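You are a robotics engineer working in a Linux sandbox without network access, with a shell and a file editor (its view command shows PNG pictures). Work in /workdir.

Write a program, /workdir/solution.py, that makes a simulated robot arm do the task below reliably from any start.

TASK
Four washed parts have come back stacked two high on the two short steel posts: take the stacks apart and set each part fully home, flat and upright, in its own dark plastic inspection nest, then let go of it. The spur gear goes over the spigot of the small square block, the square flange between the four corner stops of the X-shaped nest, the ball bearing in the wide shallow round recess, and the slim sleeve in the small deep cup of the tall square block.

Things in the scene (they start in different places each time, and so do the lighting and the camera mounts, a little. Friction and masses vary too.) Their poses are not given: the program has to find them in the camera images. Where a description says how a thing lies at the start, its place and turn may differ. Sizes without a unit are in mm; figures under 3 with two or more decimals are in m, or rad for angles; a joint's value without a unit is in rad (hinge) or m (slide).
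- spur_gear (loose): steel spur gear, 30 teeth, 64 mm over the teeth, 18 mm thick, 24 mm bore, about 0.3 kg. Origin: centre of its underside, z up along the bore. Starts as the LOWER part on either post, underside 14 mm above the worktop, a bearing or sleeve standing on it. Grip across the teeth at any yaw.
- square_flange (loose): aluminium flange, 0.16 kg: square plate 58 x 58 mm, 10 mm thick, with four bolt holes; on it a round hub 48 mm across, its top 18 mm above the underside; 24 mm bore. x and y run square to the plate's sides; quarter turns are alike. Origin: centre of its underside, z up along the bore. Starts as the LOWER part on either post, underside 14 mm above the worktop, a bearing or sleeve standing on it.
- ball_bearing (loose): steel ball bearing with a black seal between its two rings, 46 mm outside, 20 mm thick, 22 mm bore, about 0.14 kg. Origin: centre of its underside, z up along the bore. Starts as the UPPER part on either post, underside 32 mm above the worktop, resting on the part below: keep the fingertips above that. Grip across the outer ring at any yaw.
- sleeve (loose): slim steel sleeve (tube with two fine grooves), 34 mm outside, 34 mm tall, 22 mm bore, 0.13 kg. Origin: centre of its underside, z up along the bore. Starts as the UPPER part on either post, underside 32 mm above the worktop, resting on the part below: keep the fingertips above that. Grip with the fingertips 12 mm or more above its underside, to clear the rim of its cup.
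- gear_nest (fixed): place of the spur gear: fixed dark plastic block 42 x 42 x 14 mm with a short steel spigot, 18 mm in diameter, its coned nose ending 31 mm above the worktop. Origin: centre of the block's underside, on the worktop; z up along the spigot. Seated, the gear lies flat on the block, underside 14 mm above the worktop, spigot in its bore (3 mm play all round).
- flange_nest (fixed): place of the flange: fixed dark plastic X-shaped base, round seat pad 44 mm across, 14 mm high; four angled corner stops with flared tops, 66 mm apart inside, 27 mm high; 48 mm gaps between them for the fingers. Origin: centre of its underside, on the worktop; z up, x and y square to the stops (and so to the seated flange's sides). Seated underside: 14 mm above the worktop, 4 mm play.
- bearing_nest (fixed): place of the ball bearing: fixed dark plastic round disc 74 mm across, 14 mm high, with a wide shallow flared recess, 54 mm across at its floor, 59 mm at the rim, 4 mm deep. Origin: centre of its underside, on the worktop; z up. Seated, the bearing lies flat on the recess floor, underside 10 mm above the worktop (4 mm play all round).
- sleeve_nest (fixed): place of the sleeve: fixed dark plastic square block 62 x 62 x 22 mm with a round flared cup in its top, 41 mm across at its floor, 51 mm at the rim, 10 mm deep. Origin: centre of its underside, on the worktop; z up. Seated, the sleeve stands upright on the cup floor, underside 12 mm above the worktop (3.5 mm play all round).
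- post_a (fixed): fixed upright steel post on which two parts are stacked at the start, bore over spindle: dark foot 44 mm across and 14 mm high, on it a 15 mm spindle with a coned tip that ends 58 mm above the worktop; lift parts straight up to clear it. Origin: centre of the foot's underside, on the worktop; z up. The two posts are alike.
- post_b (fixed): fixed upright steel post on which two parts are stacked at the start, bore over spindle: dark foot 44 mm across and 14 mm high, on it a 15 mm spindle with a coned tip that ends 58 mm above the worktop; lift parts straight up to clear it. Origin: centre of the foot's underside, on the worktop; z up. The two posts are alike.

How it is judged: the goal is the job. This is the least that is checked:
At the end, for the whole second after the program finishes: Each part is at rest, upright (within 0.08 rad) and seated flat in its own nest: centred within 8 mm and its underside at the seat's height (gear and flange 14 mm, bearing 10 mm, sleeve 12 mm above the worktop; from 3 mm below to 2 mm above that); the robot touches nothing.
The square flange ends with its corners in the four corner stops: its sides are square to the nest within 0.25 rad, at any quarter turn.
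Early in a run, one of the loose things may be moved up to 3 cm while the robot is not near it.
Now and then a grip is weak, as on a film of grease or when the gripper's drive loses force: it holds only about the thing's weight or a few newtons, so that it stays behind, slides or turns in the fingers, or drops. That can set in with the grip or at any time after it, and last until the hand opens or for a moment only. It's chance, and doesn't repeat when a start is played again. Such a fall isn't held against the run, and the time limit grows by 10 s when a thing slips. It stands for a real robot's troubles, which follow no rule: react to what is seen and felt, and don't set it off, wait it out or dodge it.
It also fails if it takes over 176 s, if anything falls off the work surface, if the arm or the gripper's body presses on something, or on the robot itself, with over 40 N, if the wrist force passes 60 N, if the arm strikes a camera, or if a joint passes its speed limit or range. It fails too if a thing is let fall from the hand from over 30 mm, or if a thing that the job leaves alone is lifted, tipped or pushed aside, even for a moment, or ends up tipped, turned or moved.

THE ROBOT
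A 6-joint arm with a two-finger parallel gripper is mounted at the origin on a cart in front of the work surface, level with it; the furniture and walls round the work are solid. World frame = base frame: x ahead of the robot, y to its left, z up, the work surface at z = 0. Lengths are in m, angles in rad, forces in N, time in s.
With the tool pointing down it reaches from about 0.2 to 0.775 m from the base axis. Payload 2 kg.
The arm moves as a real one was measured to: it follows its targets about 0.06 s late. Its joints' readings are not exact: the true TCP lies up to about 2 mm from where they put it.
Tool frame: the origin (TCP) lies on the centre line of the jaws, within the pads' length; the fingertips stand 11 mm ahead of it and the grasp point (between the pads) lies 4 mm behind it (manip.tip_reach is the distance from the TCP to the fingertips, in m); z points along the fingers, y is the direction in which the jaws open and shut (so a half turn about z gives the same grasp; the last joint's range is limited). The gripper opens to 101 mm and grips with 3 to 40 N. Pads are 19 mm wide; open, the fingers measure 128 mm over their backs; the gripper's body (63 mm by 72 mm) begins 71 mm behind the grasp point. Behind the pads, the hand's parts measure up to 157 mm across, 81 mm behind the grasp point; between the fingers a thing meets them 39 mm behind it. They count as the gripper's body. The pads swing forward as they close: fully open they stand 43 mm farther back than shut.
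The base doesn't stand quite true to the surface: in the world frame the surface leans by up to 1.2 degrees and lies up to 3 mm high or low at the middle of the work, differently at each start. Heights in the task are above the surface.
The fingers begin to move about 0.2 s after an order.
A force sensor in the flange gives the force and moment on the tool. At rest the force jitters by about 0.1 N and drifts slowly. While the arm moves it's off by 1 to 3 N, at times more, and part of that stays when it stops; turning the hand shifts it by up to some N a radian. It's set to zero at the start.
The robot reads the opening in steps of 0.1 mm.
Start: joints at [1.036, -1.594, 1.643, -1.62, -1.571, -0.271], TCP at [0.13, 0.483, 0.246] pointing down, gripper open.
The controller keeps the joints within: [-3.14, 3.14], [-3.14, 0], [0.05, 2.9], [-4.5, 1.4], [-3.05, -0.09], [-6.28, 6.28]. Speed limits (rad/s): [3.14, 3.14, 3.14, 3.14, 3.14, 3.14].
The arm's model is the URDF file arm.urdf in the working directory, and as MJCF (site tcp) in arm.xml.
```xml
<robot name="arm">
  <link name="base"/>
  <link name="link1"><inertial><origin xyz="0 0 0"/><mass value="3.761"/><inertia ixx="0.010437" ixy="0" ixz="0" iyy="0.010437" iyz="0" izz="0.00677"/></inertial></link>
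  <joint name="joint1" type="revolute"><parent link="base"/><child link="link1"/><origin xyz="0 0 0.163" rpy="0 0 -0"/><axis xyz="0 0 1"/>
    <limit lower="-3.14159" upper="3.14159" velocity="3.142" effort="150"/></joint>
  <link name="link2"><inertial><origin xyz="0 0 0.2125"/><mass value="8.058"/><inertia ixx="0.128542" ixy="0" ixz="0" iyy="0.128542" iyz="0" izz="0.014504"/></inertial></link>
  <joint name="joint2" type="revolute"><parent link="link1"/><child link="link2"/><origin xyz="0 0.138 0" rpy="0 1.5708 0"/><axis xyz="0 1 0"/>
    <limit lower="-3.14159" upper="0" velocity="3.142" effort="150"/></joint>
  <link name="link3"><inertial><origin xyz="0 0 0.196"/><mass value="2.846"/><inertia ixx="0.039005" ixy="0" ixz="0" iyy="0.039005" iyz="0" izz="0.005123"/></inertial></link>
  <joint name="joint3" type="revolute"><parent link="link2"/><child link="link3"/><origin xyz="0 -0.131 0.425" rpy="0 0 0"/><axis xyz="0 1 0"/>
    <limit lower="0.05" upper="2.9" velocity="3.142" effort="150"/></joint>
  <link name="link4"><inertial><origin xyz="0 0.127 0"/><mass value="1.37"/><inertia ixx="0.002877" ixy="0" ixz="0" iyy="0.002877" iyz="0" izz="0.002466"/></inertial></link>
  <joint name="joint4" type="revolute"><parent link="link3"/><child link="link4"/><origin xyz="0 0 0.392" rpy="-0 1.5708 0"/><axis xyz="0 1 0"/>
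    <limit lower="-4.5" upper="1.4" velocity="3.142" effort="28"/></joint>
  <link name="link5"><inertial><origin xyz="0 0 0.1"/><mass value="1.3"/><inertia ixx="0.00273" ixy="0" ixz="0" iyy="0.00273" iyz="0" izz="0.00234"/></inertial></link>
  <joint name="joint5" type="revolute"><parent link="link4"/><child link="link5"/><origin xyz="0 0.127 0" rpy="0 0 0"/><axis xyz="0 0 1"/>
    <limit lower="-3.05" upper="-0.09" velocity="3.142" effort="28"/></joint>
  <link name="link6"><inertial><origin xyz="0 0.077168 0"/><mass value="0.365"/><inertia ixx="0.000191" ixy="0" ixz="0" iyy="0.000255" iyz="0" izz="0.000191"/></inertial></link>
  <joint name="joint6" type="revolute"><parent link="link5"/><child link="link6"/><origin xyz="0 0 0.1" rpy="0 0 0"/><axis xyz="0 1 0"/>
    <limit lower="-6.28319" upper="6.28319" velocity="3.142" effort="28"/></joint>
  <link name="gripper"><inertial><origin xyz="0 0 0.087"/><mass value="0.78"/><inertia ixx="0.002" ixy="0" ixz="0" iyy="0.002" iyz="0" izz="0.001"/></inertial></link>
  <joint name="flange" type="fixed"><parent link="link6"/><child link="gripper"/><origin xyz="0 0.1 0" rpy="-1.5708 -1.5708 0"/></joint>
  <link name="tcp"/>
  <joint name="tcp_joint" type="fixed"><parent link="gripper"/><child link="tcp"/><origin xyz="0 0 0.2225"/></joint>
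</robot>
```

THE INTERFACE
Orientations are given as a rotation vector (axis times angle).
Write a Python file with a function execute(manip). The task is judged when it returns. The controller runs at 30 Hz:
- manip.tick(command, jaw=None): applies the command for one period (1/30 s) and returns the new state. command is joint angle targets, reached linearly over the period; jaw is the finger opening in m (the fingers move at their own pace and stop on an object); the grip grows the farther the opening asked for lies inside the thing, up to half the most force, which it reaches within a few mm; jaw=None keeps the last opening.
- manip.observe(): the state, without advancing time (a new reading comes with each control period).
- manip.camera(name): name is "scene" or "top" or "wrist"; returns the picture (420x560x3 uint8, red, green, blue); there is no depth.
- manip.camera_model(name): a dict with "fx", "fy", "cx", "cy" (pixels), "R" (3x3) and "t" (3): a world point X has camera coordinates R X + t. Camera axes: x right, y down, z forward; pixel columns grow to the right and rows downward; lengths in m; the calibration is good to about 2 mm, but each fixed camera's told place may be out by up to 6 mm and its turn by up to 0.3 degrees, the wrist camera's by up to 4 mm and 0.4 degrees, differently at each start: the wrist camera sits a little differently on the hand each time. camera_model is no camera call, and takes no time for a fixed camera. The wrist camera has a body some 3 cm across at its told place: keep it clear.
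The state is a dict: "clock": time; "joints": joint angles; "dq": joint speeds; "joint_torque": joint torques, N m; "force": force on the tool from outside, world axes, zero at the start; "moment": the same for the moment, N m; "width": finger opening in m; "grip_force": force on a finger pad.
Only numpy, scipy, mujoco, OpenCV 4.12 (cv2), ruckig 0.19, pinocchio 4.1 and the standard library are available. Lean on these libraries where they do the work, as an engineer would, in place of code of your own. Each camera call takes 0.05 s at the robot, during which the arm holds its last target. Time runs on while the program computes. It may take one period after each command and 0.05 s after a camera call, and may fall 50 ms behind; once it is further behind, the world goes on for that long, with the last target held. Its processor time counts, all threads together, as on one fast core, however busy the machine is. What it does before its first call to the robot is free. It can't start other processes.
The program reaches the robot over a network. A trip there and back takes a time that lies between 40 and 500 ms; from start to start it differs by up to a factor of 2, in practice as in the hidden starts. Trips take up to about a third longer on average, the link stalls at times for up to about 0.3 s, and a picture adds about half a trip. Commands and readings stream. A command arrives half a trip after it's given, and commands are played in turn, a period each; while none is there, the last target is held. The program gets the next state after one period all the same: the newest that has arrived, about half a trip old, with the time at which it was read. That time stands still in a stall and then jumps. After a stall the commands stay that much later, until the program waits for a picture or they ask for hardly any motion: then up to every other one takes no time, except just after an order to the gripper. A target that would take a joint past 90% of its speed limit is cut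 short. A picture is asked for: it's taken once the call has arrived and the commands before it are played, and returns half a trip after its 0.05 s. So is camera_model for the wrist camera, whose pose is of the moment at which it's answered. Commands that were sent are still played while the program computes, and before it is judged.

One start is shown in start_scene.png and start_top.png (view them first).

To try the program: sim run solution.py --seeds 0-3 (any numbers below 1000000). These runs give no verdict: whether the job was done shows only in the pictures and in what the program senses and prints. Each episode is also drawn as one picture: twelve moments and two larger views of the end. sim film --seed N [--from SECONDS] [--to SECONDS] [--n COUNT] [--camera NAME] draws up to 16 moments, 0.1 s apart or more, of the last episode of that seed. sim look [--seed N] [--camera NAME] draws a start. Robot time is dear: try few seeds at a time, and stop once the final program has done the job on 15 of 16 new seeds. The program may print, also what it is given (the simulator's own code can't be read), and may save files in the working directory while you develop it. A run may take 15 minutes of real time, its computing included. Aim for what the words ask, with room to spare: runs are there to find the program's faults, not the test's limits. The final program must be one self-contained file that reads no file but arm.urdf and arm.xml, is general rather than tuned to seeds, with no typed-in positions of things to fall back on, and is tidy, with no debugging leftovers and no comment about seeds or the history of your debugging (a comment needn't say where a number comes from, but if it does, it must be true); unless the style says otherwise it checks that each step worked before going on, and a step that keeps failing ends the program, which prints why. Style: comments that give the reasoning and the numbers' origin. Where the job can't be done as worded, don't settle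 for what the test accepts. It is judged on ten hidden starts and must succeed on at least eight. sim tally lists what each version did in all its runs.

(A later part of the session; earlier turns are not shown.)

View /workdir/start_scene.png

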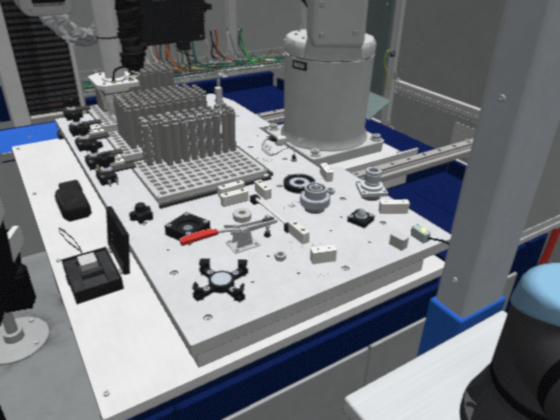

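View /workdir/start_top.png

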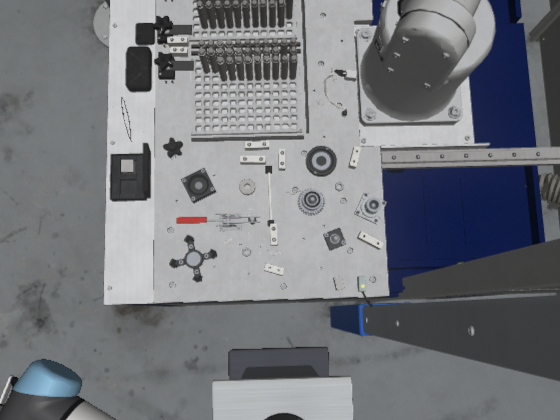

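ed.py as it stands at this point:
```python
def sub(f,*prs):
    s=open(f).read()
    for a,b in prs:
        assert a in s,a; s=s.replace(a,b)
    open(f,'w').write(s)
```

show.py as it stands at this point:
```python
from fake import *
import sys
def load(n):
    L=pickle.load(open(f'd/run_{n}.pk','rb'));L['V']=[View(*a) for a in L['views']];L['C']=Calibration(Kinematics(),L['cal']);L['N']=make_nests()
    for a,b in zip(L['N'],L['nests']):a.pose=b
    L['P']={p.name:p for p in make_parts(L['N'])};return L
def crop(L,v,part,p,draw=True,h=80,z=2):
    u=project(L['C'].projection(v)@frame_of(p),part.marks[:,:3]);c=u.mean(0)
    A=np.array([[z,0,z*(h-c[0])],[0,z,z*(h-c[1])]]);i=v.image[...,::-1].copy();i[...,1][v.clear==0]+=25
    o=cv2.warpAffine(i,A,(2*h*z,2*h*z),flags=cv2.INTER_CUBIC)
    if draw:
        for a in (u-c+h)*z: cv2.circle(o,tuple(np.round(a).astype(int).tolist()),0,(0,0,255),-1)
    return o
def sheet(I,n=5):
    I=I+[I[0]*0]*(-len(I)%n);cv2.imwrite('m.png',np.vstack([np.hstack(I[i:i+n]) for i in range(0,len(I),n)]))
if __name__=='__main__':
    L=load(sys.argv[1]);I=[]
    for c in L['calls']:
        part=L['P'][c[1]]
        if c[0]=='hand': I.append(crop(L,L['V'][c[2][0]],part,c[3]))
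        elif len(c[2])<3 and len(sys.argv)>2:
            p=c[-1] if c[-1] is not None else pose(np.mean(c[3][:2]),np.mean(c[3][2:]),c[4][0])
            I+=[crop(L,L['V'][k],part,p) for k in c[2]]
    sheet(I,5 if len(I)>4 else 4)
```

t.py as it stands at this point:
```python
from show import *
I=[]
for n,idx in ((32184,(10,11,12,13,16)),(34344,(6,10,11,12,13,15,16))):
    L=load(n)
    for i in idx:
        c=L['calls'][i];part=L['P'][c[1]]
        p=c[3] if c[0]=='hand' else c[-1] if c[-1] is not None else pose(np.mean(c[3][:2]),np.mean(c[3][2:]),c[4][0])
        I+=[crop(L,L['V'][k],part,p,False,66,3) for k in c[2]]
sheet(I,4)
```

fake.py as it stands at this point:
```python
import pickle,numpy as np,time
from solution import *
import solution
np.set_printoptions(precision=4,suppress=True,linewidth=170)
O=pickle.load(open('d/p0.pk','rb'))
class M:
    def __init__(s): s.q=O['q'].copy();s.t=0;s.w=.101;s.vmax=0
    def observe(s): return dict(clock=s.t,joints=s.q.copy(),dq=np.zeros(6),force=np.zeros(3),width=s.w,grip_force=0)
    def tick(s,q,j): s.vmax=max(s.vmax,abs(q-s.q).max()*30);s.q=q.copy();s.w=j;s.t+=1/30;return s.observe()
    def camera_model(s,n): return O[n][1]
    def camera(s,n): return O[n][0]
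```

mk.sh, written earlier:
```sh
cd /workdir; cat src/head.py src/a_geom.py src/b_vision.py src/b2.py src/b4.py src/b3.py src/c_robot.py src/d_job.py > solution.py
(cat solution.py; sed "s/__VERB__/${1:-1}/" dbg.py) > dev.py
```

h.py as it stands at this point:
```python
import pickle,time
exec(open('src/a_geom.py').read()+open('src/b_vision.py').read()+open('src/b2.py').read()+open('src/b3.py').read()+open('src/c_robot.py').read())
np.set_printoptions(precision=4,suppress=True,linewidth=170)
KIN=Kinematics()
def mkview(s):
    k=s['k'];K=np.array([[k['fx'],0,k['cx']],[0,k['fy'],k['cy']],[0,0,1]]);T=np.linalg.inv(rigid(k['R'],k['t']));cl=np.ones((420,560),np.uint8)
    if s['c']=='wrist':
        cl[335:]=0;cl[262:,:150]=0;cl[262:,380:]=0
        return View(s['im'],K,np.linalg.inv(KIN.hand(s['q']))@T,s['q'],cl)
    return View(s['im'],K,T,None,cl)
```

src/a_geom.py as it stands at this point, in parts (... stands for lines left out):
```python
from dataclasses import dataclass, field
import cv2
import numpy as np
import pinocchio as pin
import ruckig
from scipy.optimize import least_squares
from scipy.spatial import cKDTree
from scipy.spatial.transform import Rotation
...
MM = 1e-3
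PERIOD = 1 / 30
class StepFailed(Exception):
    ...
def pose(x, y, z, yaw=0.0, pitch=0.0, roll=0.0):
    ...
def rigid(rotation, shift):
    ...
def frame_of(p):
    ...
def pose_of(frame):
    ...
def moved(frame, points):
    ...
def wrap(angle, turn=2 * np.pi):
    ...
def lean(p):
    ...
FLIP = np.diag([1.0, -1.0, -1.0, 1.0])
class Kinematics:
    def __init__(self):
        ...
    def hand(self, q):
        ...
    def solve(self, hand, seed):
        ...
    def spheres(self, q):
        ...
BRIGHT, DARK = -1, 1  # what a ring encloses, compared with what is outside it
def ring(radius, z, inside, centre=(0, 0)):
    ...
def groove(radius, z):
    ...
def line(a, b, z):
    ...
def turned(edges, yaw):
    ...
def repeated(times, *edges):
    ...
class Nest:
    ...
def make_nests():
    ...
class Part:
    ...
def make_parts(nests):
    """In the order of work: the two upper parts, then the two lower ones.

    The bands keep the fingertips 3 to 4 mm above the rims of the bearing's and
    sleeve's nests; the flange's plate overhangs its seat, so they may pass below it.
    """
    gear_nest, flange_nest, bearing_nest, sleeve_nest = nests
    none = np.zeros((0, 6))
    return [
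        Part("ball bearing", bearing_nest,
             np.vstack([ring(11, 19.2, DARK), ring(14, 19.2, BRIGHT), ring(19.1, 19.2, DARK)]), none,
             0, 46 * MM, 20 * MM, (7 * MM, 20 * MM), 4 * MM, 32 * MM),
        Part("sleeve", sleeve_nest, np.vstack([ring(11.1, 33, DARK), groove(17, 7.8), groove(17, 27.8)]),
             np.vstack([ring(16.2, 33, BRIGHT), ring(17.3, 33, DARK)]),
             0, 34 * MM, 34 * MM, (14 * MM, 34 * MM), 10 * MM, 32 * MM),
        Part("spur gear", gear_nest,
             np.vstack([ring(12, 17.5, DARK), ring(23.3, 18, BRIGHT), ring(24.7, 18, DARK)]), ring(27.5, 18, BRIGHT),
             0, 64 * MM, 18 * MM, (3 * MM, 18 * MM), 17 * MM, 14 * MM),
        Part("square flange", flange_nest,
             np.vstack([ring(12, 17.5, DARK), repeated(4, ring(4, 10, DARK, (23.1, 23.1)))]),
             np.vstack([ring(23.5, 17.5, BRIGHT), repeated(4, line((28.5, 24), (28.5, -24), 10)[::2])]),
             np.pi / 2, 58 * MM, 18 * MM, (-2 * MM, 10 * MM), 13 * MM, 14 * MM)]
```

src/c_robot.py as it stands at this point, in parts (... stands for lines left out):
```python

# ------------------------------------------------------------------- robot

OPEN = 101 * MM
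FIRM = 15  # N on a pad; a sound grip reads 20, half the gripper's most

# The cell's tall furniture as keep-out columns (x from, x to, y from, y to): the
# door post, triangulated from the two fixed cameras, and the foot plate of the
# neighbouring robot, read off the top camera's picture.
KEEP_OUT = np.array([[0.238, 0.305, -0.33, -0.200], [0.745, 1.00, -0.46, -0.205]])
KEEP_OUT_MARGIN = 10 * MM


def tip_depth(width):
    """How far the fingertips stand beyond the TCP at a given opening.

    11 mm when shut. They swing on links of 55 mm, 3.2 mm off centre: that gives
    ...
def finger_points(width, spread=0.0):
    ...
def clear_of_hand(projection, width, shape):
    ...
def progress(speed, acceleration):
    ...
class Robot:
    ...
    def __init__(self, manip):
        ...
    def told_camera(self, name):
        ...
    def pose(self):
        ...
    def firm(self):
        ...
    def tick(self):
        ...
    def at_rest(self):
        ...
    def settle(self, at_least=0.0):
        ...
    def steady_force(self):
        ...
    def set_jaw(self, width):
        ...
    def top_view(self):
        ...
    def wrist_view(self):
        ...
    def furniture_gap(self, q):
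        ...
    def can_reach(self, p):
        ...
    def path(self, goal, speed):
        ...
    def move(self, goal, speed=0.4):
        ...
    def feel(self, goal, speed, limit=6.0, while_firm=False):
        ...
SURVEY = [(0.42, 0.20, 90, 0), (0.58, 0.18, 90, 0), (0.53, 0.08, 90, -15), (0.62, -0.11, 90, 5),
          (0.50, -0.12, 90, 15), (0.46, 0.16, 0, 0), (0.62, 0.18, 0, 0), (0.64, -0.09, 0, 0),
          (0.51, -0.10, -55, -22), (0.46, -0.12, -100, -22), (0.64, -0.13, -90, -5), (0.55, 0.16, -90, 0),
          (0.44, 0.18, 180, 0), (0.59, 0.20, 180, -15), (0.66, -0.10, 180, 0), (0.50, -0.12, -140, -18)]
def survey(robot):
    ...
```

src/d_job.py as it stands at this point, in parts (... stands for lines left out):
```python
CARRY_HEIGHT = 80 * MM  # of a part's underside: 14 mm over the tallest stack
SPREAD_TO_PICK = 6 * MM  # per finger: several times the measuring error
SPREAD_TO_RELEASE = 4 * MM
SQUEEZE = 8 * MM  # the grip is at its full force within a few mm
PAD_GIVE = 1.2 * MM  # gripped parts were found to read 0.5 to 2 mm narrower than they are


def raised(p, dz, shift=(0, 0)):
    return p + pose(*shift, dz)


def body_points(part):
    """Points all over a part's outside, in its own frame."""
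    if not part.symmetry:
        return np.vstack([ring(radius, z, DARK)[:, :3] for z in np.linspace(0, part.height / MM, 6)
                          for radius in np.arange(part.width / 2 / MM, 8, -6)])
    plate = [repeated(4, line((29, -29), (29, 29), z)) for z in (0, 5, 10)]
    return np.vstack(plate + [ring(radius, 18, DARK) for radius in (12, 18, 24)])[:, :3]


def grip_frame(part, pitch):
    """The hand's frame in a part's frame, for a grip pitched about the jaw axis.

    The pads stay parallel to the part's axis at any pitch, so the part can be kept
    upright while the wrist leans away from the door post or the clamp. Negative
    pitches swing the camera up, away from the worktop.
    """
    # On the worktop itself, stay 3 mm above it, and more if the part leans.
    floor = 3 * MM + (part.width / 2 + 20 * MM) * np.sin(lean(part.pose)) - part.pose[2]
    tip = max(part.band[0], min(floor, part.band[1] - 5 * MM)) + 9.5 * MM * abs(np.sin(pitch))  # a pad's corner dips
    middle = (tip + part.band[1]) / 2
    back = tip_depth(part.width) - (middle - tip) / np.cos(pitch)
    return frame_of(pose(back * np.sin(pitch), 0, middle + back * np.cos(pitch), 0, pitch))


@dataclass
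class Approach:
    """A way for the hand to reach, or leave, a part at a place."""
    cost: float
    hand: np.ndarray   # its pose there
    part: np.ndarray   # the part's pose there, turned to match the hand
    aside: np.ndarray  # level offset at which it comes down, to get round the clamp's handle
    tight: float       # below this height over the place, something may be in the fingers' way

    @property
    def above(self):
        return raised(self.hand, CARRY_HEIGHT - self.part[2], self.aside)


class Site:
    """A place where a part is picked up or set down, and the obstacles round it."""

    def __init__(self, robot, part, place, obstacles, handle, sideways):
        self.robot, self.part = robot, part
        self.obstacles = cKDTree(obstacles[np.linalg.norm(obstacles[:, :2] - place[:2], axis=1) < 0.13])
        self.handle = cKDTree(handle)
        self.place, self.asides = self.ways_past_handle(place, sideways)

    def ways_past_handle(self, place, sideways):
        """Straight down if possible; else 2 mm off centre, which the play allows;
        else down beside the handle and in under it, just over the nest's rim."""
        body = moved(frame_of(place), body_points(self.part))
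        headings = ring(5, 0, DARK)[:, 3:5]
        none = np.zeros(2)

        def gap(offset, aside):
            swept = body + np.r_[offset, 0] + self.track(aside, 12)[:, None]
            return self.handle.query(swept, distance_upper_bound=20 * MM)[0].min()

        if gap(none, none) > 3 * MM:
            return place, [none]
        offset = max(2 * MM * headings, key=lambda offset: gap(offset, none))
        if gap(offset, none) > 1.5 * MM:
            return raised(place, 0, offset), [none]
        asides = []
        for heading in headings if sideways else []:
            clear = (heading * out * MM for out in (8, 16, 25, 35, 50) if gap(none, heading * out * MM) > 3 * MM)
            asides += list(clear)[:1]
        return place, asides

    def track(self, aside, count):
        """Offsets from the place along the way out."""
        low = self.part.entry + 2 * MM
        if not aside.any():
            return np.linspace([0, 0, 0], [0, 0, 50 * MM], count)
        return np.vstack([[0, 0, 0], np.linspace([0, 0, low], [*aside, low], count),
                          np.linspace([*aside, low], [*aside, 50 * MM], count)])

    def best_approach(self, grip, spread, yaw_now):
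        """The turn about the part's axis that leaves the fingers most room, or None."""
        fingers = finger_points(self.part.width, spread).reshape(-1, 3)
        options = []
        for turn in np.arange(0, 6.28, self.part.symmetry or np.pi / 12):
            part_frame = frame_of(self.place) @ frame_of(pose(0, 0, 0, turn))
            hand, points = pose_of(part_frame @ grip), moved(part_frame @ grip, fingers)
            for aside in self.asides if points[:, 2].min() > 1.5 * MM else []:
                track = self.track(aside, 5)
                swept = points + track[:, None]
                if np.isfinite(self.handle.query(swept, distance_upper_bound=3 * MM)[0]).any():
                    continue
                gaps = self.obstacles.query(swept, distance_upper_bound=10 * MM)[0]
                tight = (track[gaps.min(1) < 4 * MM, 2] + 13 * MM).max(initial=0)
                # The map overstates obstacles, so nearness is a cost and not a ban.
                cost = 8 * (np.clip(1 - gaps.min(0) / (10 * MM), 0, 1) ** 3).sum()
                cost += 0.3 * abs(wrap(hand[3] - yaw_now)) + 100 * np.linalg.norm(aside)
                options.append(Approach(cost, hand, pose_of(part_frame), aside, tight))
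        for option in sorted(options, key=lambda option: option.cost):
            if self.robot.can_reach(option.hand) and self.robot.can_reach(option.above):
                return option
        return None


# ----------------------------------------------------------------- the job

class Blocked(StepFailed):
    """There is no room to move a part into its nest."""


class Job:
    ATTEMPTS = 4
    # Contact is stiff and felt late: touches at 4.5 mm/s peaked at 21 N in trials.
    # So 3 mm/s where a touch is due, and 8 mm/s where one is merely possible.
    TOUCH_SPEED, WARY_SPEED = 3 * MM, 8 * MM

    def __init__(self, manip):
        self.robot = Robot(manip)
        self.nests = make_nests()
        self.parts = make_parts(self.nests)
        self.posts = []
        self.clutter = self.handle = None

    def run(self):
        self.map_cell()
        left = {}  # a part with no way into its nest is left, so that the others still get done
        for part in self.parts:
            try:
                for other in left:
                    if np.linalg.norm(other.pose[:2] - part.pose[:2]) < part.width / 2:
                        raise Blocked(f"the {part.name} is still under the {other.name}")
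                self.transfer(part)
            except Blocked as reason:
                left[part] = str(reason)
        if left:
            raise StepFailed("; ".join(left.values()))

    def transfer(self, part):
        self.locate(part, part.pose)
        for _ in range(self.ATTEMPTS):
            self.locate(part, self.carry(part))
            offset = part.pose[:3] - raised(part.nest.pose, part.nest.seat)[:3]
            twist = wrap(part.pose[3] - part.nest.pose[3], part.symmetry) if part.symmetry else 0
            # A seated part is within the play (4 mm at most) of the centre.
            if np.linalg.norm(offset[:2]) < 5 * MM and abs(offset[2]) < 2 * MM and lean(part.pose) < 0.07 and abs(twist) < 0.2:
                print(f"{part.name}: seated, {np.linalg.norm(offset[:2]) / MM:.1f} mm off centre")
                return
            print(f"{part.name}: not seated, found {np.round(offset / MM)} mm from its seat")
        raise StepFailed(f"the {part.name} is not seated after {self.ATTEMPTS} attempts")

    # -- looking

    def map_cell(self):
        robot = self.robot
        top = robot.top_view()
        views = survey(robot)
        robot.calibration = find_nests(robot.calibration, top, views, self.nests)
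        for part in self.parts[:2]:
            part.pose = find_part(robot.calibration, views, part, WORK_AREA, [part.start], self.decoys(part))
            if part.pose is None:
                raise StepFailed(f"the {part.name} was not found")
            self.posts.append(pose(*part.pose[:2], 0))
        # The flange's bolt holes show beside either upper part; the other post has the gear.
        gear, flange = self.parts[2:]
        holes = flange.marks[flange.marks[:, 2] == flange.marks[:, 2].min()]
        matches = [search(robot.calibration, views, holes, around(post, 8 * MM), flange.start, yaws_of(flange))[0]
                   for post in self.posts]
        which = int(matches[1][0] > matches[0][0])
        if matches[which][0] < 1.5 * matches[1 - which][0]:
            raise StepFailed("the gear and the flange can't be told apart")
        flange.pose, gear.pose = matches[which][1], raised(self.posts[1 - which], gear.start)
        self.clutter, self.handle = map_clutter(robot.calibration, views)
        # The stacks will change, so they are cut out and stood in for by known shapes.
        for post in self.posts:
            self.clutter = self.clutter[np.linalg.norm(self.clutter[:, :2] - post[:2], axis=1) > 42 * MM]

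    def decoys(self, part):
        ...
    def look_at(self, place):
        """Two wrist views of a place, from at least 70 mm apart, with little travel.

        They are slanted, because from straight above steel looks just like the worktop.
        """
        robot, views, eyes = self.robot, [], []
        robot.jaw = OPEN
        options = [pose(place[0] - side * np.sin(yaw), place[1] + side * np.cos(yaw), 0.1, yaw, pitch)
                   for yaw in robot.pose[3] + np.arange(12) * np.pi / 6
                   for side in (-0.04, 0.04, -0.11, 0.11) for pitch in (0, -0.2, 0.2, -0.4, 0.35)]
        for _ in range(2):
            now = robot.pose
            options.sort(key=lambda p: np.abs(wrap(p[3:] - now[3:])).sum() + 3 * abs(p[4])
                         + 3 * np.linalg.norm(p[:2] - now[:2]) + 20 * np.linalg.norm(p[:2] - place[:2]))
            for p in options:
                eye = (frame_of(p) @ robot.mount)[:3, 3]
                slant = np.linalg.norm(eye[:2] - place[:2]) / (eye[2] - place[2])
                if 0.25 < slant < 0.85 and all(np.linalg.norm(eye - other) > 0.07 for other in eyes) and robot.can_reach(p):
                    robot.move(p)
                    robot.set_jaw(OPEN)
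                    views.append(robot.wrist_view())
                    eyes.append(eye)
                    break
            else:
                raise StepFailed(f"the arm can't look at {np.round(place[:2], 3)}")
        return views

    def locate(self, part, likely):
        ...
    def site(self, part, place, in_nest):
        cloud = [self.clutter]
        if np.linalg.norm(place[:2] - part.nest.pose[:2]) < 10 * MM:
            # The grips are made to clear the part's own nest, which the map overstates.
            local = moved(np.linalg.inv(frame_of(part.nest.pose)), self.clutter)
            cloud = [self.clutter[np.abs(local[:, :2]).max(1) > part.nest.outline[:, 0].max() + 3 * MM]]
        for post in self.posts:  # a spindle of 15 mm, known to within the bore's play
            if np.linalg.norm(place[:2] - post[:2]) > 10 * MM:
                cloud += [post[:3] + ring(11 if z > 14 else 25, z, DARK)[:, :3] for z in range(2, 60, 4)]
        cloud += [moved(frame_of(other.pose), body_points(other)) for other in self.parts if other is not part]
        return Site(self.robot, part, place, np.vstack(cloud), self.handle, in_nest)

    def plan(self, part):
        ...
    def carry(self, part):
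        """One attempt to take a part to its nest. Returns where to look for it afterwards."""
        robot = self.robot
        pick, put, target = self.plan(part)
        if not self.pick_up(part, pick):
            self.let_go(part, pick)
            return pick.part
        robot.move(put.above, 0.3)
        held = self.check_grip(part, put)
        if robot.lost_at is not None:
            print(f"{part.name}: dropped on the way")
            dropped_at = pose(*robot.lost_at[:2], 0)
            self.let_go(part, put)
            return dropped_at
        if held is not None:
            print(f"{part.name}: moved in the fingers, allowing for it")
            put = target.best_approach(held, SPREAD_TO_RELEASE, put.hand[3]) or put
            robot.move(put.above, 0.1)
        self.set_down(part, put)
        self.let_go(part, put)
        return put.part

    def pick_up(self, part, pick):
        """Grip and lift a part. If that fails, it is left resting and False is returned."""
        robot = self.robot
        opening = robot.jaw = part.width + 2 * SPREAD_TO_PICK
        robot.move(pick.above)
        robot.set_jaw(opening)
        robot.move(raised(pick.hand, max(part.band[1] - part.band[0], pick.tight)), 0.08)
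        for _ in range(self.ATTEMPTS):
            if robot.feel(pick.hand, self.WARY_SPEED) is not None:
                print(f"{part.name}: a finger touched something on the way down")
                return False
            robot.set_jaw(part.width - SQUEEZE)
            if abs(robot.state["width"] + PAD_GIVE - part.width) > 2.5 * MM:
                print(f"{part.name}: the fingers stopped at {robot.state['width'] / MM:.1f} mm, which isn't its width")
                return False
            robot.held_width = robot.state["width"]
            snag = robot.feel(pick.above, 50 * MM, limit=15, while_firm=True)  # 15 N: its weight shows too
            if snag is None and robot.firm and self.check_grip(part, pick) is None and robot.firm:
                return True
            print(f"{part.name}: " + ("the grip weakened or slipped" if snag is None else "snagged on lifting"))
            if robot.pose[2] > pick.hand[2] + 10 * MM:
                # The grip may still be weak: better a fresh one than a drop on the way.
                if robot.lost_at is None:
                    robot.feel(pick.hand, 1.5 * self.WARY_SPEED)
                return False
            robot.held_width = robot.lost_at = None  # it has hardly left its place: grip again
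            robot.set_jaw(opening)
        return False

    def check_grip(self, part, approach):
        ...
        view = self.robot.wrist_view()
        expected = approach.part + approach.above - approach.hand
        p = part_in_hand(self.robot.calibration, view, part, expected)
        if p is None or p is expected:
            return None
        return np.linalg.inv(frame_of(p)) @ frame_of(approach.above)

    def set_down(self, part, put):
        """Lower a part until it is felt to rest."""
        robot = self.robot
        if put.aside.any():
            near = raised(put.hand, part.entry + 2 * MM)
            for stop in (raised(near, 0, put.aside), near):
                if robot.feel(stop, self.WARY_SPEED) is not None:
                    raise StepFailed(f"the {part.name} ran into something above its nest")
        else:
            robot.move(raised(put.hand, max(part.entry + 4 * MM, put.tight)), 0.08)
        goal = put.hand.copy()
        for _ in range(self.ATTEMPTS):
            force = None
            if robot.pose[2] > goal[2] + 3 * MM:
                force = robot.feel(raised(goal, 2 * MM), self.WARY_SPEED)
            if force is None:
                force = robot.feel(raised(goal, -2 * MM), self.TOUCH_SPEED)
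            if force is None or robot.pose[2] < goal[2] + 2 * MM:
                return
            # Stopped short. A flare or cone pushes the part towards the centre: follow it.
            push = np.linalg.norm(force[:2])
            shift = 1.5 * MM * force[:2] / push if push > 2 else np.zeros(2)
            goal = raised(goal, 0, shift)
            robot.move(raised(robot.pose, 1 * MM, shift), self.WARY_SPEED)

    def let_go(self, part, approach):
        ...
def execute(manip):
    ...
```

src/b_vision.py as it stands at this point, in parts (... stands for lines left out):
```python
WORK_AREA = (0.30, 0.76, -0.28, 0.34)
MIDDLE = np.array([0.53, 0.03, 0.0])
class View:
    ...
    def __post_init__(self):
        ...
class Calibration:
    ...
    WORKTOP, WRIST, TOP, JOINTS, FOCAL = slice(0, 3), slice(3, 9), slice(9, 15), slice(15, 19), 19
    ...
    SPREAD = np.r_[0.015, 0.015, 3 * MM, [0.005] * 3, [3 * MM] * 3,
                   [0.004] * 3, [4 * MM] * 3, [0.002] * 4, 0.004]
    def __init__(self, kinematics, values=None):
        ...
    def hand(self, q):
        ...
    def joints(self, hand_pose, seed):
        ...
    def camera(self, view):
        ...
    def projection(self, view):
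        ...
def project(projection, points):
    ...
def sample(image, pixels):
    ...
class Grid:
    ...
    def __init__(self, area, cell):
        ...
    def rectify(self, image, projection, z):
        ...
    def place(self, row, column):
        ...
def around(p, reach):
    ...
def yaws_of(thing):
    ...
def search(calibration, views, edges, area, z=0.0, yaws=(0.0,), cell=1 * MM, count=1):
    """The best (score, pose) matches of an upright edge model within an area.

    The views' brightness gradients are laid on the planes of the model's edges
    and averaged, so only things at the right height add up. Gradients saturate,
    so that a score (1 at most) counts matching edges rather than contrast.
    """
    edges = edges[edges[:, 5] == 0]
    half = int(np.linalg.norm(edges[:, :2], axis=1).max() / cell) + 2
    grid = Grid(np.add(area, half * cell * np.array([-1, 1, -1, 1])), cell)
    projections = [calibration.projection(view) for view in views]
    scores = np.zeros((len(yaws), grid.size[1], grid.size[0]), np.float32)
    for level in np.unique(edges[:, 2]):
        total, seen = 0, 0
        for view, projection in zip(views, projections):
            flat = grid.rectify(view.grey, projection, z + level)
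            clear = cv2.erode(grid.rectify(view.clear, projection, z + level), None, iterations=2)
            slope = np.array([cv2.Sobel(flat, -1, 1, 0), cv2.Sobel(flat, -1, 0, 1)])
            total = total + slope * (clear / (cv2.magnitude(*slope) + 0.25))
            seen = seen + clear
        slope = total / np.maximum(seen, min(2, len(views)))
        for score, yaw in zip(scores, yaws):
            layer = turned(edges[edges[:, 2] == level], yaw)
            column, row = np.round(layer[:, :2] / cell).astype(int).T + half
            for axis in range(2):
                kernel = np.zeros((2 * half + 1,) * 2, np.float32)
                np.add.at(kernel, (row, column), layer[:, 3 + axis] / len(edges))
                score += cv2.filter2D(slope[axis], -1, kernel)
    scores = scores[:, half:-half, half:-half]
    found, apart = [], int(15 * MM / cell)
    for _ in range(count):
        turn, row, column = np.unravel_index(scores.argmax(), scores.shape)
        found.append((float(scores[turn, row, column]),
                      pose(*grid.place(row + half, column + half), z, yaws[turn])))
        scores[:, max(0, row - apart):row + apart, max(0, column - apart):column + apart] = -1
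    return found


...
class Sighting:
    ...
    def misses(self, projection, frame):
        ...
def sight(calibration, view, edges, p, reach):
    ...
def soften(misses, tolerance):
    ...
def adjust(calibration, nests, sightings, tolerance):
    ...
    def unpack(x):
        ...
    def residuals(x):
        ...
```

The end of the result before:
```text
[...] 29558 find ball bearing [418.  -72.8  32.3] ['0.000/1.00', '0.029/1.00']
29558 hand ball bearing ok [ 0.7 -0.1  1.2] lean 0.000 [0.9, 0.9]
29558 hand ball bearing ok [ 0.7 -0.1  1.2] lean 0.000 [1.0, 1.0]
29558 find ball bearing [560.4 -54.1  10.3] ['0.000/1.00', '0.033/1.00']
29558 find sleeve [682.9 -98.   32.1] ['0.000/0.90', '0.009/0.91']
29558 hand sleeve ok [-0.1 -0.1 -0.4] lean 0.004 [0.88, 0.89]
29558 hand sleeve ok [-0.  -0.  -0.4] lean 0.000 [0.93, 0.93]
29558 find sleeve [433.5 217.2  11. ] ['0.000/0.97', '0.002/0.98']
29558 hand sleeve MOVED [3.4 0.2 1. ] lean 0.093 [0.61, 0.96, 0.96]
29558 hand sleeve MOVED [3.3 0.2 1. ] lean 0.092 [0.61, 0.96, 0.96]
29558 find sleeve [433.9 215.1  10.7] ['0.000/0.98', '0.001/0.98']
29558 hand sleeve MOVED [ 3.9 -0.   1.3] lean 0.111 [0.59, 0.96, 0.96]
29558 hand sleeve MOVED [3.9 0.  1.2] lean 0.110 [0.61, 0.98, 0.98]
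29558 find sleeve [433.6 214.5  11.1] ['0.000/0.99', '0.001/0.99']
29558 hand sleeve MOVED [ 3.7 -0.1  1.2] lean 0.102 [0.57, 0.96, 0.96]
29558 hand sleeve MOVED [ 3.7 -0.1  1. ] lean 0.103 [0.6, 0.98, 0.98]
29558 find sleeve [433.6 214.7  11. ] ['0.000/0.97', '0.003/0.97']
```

```bash
cd /workdir; python3 - <<'E'
from ed import sub
sub('src/a_geom.py',("ring(11.1, 33, DARK), groove(17, 7.8), groove(17, 27.8)","ring(11.1, 32.6, DARK), groove(17, 7.5), groove(17, 27.5)"))
E
sh mk.sh 0; time sim run dev.py --seeds 200-205
```

```text
seed 200: ran (125.16 s, 4.08 s of it while the program computed)
  peaks (forces smoothed over 0.04 s; joint_speed as a share of its limit): {'wrist_N': 13.65, 'joint_speed': 0.64}
  printed:
    34.1  plan ball bearing [ 0.584 -0.194  0.045 -1.833 -0.175] c0.5   [ 0.665 -0.123  0.023 -1.775 -0.175] c0.0  
    52.1 ball bearing: seated, 0.1 mm off centre
    54.6  plan sleeve [ 0.579 -0.056  0.053 -2.88   0.   ] c0.0   [ 0.627  0.189  0.033 -2.901  0.   ] c0.0  
    72.5 sleeve: seated, 0.2 mm off centre
    75.5  plan spur gear [ 0.577 -0.057  0.016 -2.618 -0.175] c0.2   [ 0.426 -0.076  0.017 -0.318 -0.175] c1.3  
    99.2 spur gear: seated, 0.6 mm off centre
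    104.0  plan square flange [ 0.584 -0.195  0.015 -1.444 -0.262] c0.8   [ 0.431  0.216  0.015 -2.035 -0.262] c0.2  
    123.7 square flange: seated, 0.2 mm off centre
    123.7 All four parts are seated.
    123.7 d/run_29358.pk
seed 201: ran (118.29 s, 4.09 s of it while the program computed)
  peaks (forces smoothed over 0.04 s; joint_speed as a share of its limit): {'wrist_N': 11.51, 'joint_speed': 0.6}
  printed:
    33.9  plan ball bearing [ 0.624 -0.199  0.045 -2.88  -0.175] c0.7   [ 0.577  0.193  0.023 -2.906 -0.175] c0.0  
    52.2 ball bearing: seated, 0.2 mm off centre
    55.6  plan sleeve [ 0.446 -0.074  0.055 -2.356 -0.262] c0.0   [ 0.48  -0.173  0.035 -2.265 -0.262] c0.0  
    73.0 sleeve: seated, 0.1 mm off centre
    76.1  plan spur gear [ 0.623 -0.2    0.017 -2.88  -0.175] c0.2   [ 0.566 -0.129  0.017 -2.74  -0.175] c0.0  
    94.8 spur gear: seated, 0.1 mm off centre
    98.3  plan square flange [ 0.446 -0.074  0.014 -2.741 -0.175] c0.3   [ 0.446  0.235  0.014 -1.614 -0.175] c2.7  
    116.8 square flange: seated, 0.1 mm off centre
    116.8 All four parts are seated.
    116.8 d/run_27771.pk
seed 202: ran (68.87 s, 3.92 s of it while the program computed)
  peaks (forces smoothed over 0.04 s; joint_speed as a share of its limit): {'wrist_N': 10.99, 'joint_speed': 0.57}
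  printed:
    31.4  plan ball bearing [ 0.677 -0.102  0.043 -1.833  0.   ] c3.0   [ 0.56   0.226  0.021 -2.35   0.   ] c0.2  
    46.9 ball bearing: seated, 0.2 mm off centre
    50.0  plan sleeve [ 0.569 -0.176  0.054 -2.356 -0.175] c0.0   [ 0.425 -0.083  0.035 -2.102 -0.175] c0.5  
    67.5 sleeve: seated, 0.1 mm off centre
    67.5 Stopped: the arm has no clear way to [ 0.643 -0.082  0.1   -2.102  0.     0.   ]
    67.5 d/run_32882.pk
seed 203: ran (125.31 s, 4.12 s of it while the program computed)
  peaks (forces smoothed over 0.04 s; joint_speed as a share of its limit): {'wrist_N': 19.31, 'joint_speed': 0.62}
  printed:
    36.1  plan ball bearing [ 0.434 -0.086  0.045 -1.833 -0.175] c0.8   [ 0.624  0.217  0.023 -1.798 -0.175] c0.0  
    54.1 ball bearing: seated, 0.2 mm off centre
    57.3  plan sleeve [ 0.546 -0.046  0.053 -1.833  0.   ] c0.0   [ 0.491  0.239  0.033 -1.016  0.   ] c0.2  
    76.1 sleeve: seated, 2.1 mm off centre
    79.4  plan spur gear [ 0.546 -0.047  0.016 -2.094 -0.087] c0.6   [ 0.689 -0.136  0.016 -1.765 -0.087] c0.1  
    101.1 spur gear: seated, 0.2 mm off centre
    104.4  plan square flange [ 0.434 -0.086  0.014 -1.794 -0.175] c0.3   [ 0.579 -0.177  0.014 -2.59  -0.175] c0.2  
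    123.8 square flange: seated, 0.1 mm off centre
    123.8 All four parts are seated.
    123.8 d/run_28250.pk
seed 204: ran (147.3 s, 4.22 s of it while the program computed)
  peaks (forces smoothed over 0.04 s; joint_speed as a share of its limit): {'wrist_N': 16.67, 'joint_speed': 0.57}
  printed:
    33.7  plan ball bearing [ 0.636 -0.132  0.045 -2.356 -0.175] c0.5   [ 0.414 -0.118  0.023 -0.218 -0.175] c1.1  
    53.9 ball bearing: seated, 0.7 mm off centre
    56.9  plan sleeve [ 0.619  0.212  0.053 -0.262  0.   ] c0.0   [ 0.437  0.221  0.033 -0.246  0.   ] c0.0  
    74.3 sleeve: seated, 0.3 mm off centre
    77.9  plan spur gear [ 0.638 -0.132  0.017 -0.262 -0.262] c0.4   [ 0.583 -0.221  0.018 -1.589 -0.262] c0.4  
    107.9 spur gear: seated, 0.3 mm off centre
    111.0  plan square flange [ 0.619  0.212  0.013 -2.523  0.   ] c0.2   [ 0.548 -0.067  0.013 -1.92   0.   ] c0.2  
    117.9  inhand [ 0.002   0.0015 -0.0043  0.0048  0.0442 -0.0054]
    117.9 square flange: the grip weakened or slipped
    124.4  felt [-2.8563 -0.088   9.3521] 0.2 0.012
    128.2 square flange: not seated, found [ 71. 279.  -0.] mm from its seat
    128.2  plan square flange [ 0.619  0.212  0.013 -2.523  0.   ] c0.0   [ 0.548 -0.067  0.013 -1.92   0.   ] c0.2  
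    145.8 square flange: seated, 0.1 mm off centre
    145.8 All four parts are seated.
    145.8 d/run_29265.pk
seed 205: ran (137.8 s, 4.92 s of it while the program computed)
  peaks (forces smoothed over 0.04 s; joint_speed as a share of its limit): {'wrist_N': 14.42, 'joint_speed': 0.59}
  printed:
    34.0  plan ball bearing [ 0.463 -0.083  0.046 -2.356 -0.175] c0.2   [ 0.543  0.206  0.023 -2.872 -0.175] c1.0  [0.008 0.   ]
    62.0 ball bearing: seated, 0.0 mm off centre
    65.5  plan sleeve [ 0.57  -0.201  0.055 -2.618 -0.262] c0.1   [ 0.432  0.24   0.035 -2.598 -0.262] c0.0  
    84.0 sleeve: seated, 0.2 mm off centre
    87.2  plan spur gear [ 0.569 -0.202  0.017 -2.356 -0.262] c0.1   [ 0.542 -0.096  0.018 -2.491 -0.262] c0.1  
    107.7 spur gear: seated, 0.2 mm off centre
    111.0  plan square flange [ 0.464 -0.083  0.015 -0.469 -0.262] c8.7 T38  [ 0.667 -0.117  0.015 -2.614 -0.262] c0.6  
    136.4 square flange: seated, 0.4 mm off centre
    136.4 All four parts are seated.
    136.4 d/run_28965.pk
seed 200 drawn, picture: /workdir/pics/film_24_200.png
seed 201 drawn, picture: /workdir/pics/film_24_201.png
seed 202 drawn, picture: /workdir/pics/film_24_202.png
seed 203 drawn, picture: /workdir/pics/film_24_203.png
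seed 204 drawn, picture: /workdir/pics/film_24_204.png
seed 205 drawn, picture: /workdir/pics/film_24_205.png
6 run

real	5m32.792s
user	0m0.023s
sys	0m0.009s
```

```bash
cd /workdir; cat > t.py <<'E'
from show import *
L=load(32882);m=M();r=Robot(m);r.calibration=L['C'];r.target=np.array(L['st'][-1][6:12]);print(r.target,r.pose,r.furniture_gap(r.target))
g=pose(.643,-.082,.1,-2.102);print(r.can_reach(g))
s=r.pose;q=r.target
for u in np.linspace(0,1,11):
    q=r.calibration.joints(s+u*(g-s)+pose(0,.05*np.sin(np.pi*u),0),q);print(u,q,r.furniture_gap(q))
E
python3 t.py
```

```text
[-0.6813 -1.821   2.2303 -1.9434 -1.3742  1.4173] [ 0.3902 -0.0622  0.1    -2.1017  0.2    -0.    ] 0.014229982959796099
True
0.0 [-0.6813 -1.821   2.2303 -1.9434 -1.3742  1.4173] 0.014229982959796099
0.1 [-0.5934 -1.7576  2.1852 -1.9808 -1.3917  1.5072] -0.008952519834839225
0.2 [-0.517  -1.6924  2.1328 -2.0074 -1.4109  1.5849] -0.00976368744690688
0.30000000000000004 [-0.4541 -1.6262  2.0735 -2.0229 -1.431   1.6485] -0.005213967890330393
0.4 [-0.4055 -1.5599  2.008  -2.0281 -1.4512  1.6972] 0.00040271540264809336
0.5 [-0.3709 -1.4941  1.9372 -2.0241 -1.4714  1.7317] 0.0188995042460441
0.6000000000000001 [-0.3488 -1.4289  1.8617 -2.0124 -1.4913  1.7537] 0.04279286721310549
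0.7000000000000001 [-0.337  -1.3639  1.7815 -1.9943 -1.511   1.7653] 0.05810482619058089
0.8 [-0.3329 -1.2988  1.6966 -1.9707 -1.5307  1.7692] 0.05958824740037701
0.9 [-0.3337 -1.2331  1.6065 -1.9424 -1.5503  1.7683] 0.05929267935317329
1.0 [-0.3366 -1.1662  1.5107 -1.9096 -1.5699  1.7654] 0.05828637836579426
```

```bash
cd /workdir; cat > t.py <<'E'
from show import *
L=load(34344);C=L['C'];k=O['scene'][1];K=np.array([[k['fx'],0,k['cx']],[0,k['fy'],k['cy']],[0,0,1]]);Ps=K@np.c_[k['R'],k['t']]@C.to_base
B=[(0.57,0.69,0.29,0.39,0,0.10),(0.32,0.375,-0.40,-0.27,0,.5),(0.238,0.305,-0.33,-0.2,0,.5),(0.745,1.0,-0.46,-0.205,0,.3)]
I=[]
for im,P in [(O['scene'][0],Ps)]+[(L['V'][i].image,C.projection(L['V'][i])) for i in (0,7,14,10,2)]:
    im=im[...,::-1].copy()
    for b in B:
        c=np.array([(x,y,z) for x in b[:2] for y in b[2:4] for z in b[4:]])
        for i in range(8):
            for j in (1,2,4):
                X=np.linspace(c[i],c[i^j],60);X=X[X@P[2,:3]+P[2,3]>.05]
                for u in project(P,X): cv2.circle(im,tuple(u.astype(int).tolist()),0,(0,255,0))
    I.append(im)
sheet(I,3)
E
python3 t.py
```

View /workdir/m.png

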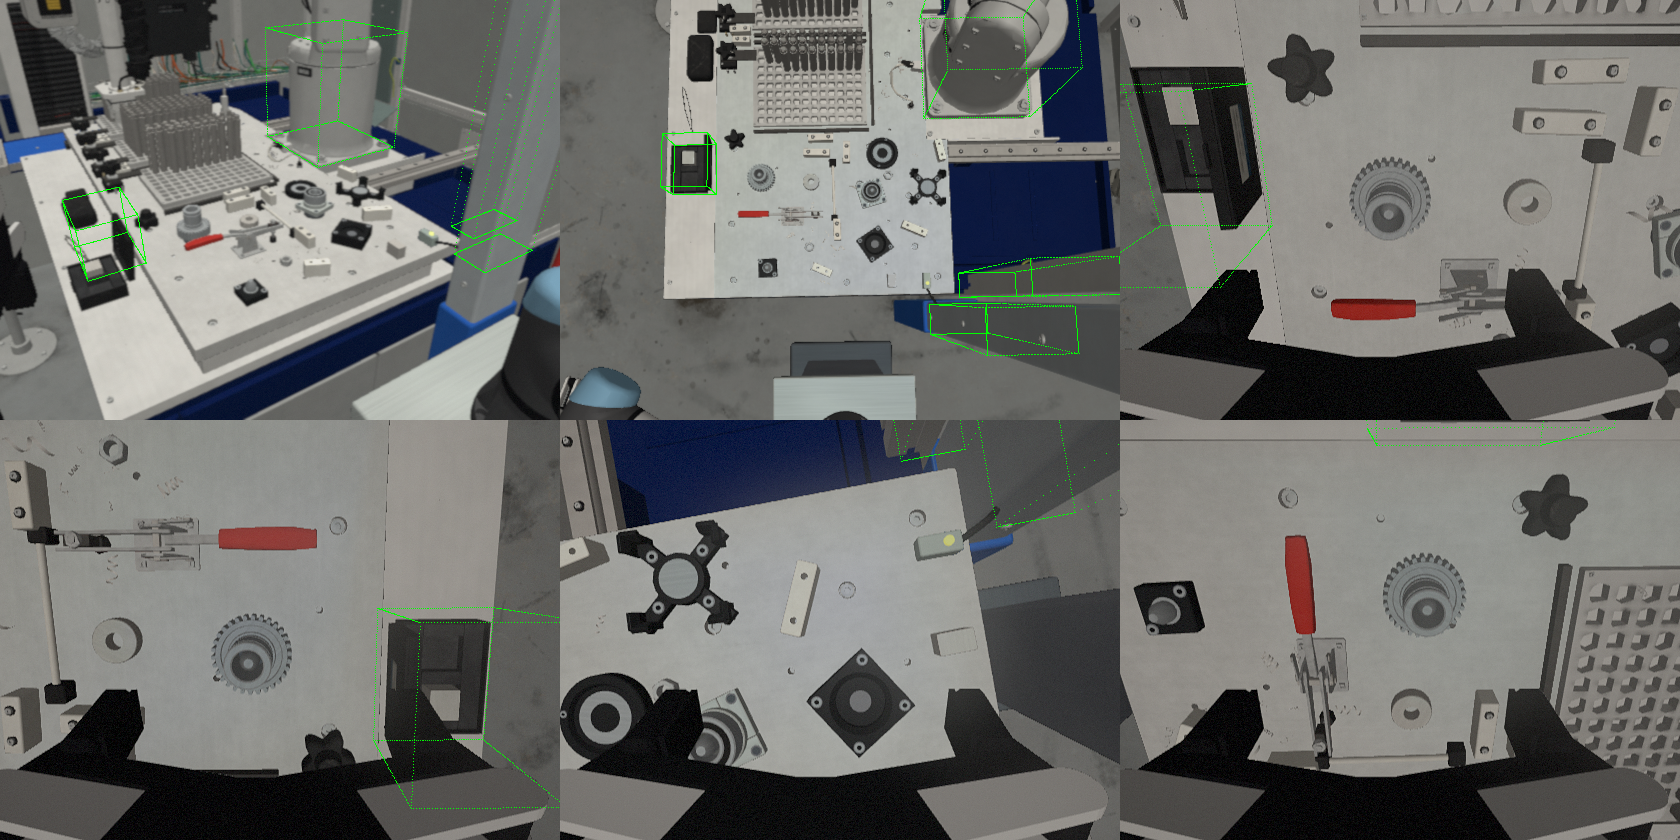

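```bash
cd /workdir; python3 - <<'E'
from ed import sub
s=open('src/c_robot.py').read()
i=s.index("    def path(");j=s.index("    def move(")
s=s[:i]+'''    def leg(self, first, goal, speed):
        """Joint targets from the joints `first` to a pose; None if furniture is in the way.

        Straight if possible, else bowed to the left (away from the door post),
        or with the hand turning the other way round.
        """
        start = pose_of(self.calibration.hand(first))
        margin = min(KEEP_OUT_MARGIN, self.furniture_gap(first) - 1 * MM)
        short = wrap(goal[3] - start[3])
        ways = [(short, 0.0)]
        if min(start[2], goal[2]) > OVER_ALL:
            ways = [(turn, bow) for turn in (short, short - np.copysign(2 * np.pi, short))
                    for bow in (0, 0.02, 0.05, 0.1)]
        for turn, bow in ways:
            change = goal - start
            change[3] = turn
            length, angle = np.linalg.norm(change[:3]) + np.pi * bow + 1e-5, np.linalg.norm(change[3:])
            # 1.8 rad/s of turning leaves the last joint room for the base's swing.
            shares = progress(1 / np.hypot(length / speed, angle / 1.8), 1 / np.hypot(length / 1.5, angle / 7))
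            q, targets = first, []
            for share in shares:
                q = self.calibration.joints(start + share * change + pose(0, bow * np.sin(np.pi * share), 0), q)
                if q is None or self.furniture_gap(q) < margin:
                    break
                targets.append(q)
            else:
                return targets
        return None

    def path(self, goal, speed):
        """One leg if possible; else the ends near the door post are first swung
        left about the base, which always takes the whole arm away from it."""
        routes = [[goal]]
        if min(self.pose[2], goal[2]) > OVER_ALL:
            for swing in (0.3, 0.6):
                stops = [pose_of(frame_of(pose(0, 0, 0, swing)) @ frame_of(p)) for p in (self.pose, goal) if p[1] < 0.05]
                routes.append(stops + [goal])
        for route in routes:
            targets = [self.target]
            for stop in route:
                leg = self.leg(targets[-1], stop, speed)
                if leg is None:
                    break
                targets += leg
            else:
                return targets[1:]
        raise StepFailed(f"the arm has no clear way to {np.round(goal, 3)}")

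'''+s[j:]
open('src/c_robot.py','w').write(s)
sub('src/c_robot.py',('''# door post, triangulated from the two fixed cameras, and the foot plate of the
# neighbouring robot, read off the top camera's picture.
KEEP_OUT = np.array([[0.238, 0.305, -0.33, -0.200], [0.745, 1.00, -0.46, -0.205]])
KEEP_OUT_MARGIN = 10 * MM''','''# door post, triangulated from the two fixed cameras; the upright beside it and
# the neighbouring robot's foot plate, both read off the top camera's picture.
KEEP_OUT = np.array([[0.238, 0.305, -0.33, -0.200], [0.32, 0.375, -0.40, -0.270], [0.745, 1.00, -0.46, -0.205]])
KEEP_OUT_MARGIN = 10 * MM
OVER_ALL = 70 * MM  # nothing in the work area is taller than a stack with the sleeve, 66 mm'''))
s=open('src/d_job.py').read()
i=s.index("    def transfer");j=s.index("    # -- looking")
s=s[:i]+'''    def transfer(self, part):
        """Measure where a part is and move it, until it is seen to be seated."""
        self.locate(part, part.pose)
        for _ in range(self.ATTEMPTS):
            if not is_seated(part):
                self.locate(part, self.carry(part))
        if not is_seated(part):
            raise StepFailed(f"the {part.name} is not seated after {self.ATTEMPTS} attempts")
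        print(f"{part.name}: seated, {apart(part.pose, part.nest.pose) / MM:.1f} mm off centre")

'''+s[j:]
open('src/d_job.py','w').write(s)
sub('src/d_job.py',('''class Job:''','''def is_seated(part):
    """A seated part is level at the seat's height, within the play (4 mm at most) of the centre."""
    twist = wrap(part.pose[3] - part.nest.pose[3], part.symmetry) if part.symmetry else 0
    return (apart(part.pose, part.nest.pose) < 5.5 * MM and lean(part.pose) < 0.06 and abs(twist) < 0.17
            and -3 * MM < part.pose[2] - part.nest.seat < 1.7 * MM)


class Job:'''),
('''    # So 3 mm/s where a touch is due, and 8 mm/s where one is merely possible.
    TOUCH_SPEED, WARY_SPEED = 3 * MM, 8 * MM''','''    # So 4 mm/s where a touch is due, 10 mm/s where one is possible, and 20 mm/s
    # where it would take an error of several times the usual to meet anything.
    TOUCH_SPEED, WARY_SPEED, SURE_SPEED = 4 * MM, 10 * MM, 20 * MM'''),
("np.linalg.norm(other.pose[:2] - part.pose[:2])","apart(other.pose, part.pose)"),
('''        if left:
''','''        if self.dropped:  # a falling part may have knocked a seated one
            for part in self.parts[:-1]:
                if part not in left and any(apart(part.pose, place) < 0.1 for place in self.dropped):
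                    self.transfer(part)
        if left:
'''),("        self.posts = []\n","        self.posts = []\n        self.dropped = []  # places where parts fell\n"),
("            self.let_go(part, put)\n            return dropped_at","            self.dropped.append(dropped_at)\n            self.let_go(part, put)\n            return dropped_at"),
('''        for _ in range(self.ATTEMPTS):
            if robot.feel(pick.hand, self.WARY_SPEED) is not None:''','''        on_post = any(apart(part.pose, post) < 8 * MM for post in self.posts) and lean(part.pose) < 0.01
        for _ in range(self.ATTEMPTS):
            if robot.feel(pick.hand, self.SURE_SPEED if on_post and not pick.tight else self.WARY_SPEED) is not None:'''),("1.5 * self.WARY_SPEED","self.WARY_SPEED"),
("self.set_down(part, put)","self.set_down(part, put, self.SURE_SPEED if held is None and not put.tight else self.WARY_SPEED)"),("def set_down(self, part, put):","def set_down(self, part, put, speed):"),
("            if robot.pose[2] > goal[2] + 3 * MM:\n                force = robot.feel(raised(goal, 2 * MM), self.WARY_SPEED)","            if robot.pose[2] > goal[2] + 4.5 * MM:\n                force = robot.feel(raised(goal, 3.5 * MM), speed)  # a slide of up to 3.5 mm goes unseen"),
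("            goal = raised(goal, 0, shift)\n","            goal, speed = raised(goal, 0, shift), self.WARY_SPEED\n"),
('''        # The stacks will change''','''        for part in self.parts:  # seen from above, a nest's height is overstated; but it is known
            too_high = self.clutter[:, 2] > part.nest.seat + part.entry
            self.clutter = self.clutter[~(too_high & over_nest(part.nest, self.clutter))]
        # The stacks will change'''),
('''            # The grips are made to clear the part's own nest, which the map overstates.
            local = moved(np.linalg.inv(frame_of(part.nest.pose)), self.clutter)
            cloud = [self.clutter[np.abs(local[:, :2]).max(1) > part.nest.outline[:, 0].max() + 3 * MM]]
''','''            # The grips are made to clear the part's own nest, more closely than the map allows.
            cloud = [self.clutter[~over_nest(part.nest, self.clutter)]]
'''),("np.linalg.norm(place[:2] - part.nest.pose[:2])","apart(place, part.nest.pose)"),("np.linalg.norm(place[:2] - post[:2])","apart(place, post)"),("np.linalg.norm(self.clutter[:, :2] - post[:2], axis=1)","apart(self.clutter, post)"),("np.linalg.norm(obstacles[:, :2] - place[:2], axis=1)","apart(obstacles, place)"),
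("3 * np.linalg.norm(p[:2] - now[:2]) + 20 * np.linalg.norm(p[:2] - place[:2])","3 * apart(p, now) + 20 * apart(p, place)"),("np.linalg.norm(eye[:2] - place[:2])","apart(eye, place)"),
('''def body_points''','''def apart(a, b):
    """Distance along the worktop."""
    return np.linalg.norm(a[..., :2] - b[:2], axis=-1)


def over_nest(nest, points):
    local = moved(np.linalg.inv(frame_of(nest.pose)), points)[:, :2]
    return np.linalg.norm(local, np.inf if nest.symmetry else 2, axis=1) < nest.outline[:, 0].max() + 4 * MM


def body_points'''))
sub('src/b_vision.py',("found, apart = [], int","found, gap = [], int"),("max(0, row - apart):row + apart, max(0, column - apart):column + apart","max(0, row - gap):row + gap, max(0, column - gap):column + gap"))
E
sh mk.sh 0; cat > t.py <<'E'
from fake import *
m=M();r=Robot(m);r.move(pose(.5,.2,.1,1.5));rng=np.random.default_rng(0);T=[];f=0;mq=0
for i in range(1500):
    p=pose(rng.uniform(.33,.74),rng.choice([rng.uniform(-.27,0),rng.uniform(-.27,.3)]),rng.uniform(.08,.1),rng.uniform(-3.14,3.14),rng.uniform(-.6,.35))
    if not r.can_reach(p):continue
    t=m.t
    try:r.move(p);T.append(m.t-t)
    except StepFailed as e: f+=1;print(r.pose,r.target,e)
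print(len(T),f,np.percentile(T,[50,90,100]),m.vmax)
E
python3 t.py | tail
```

```text
784 0 [1.5333 2.2333 4.0333] 2.772169583453258
```

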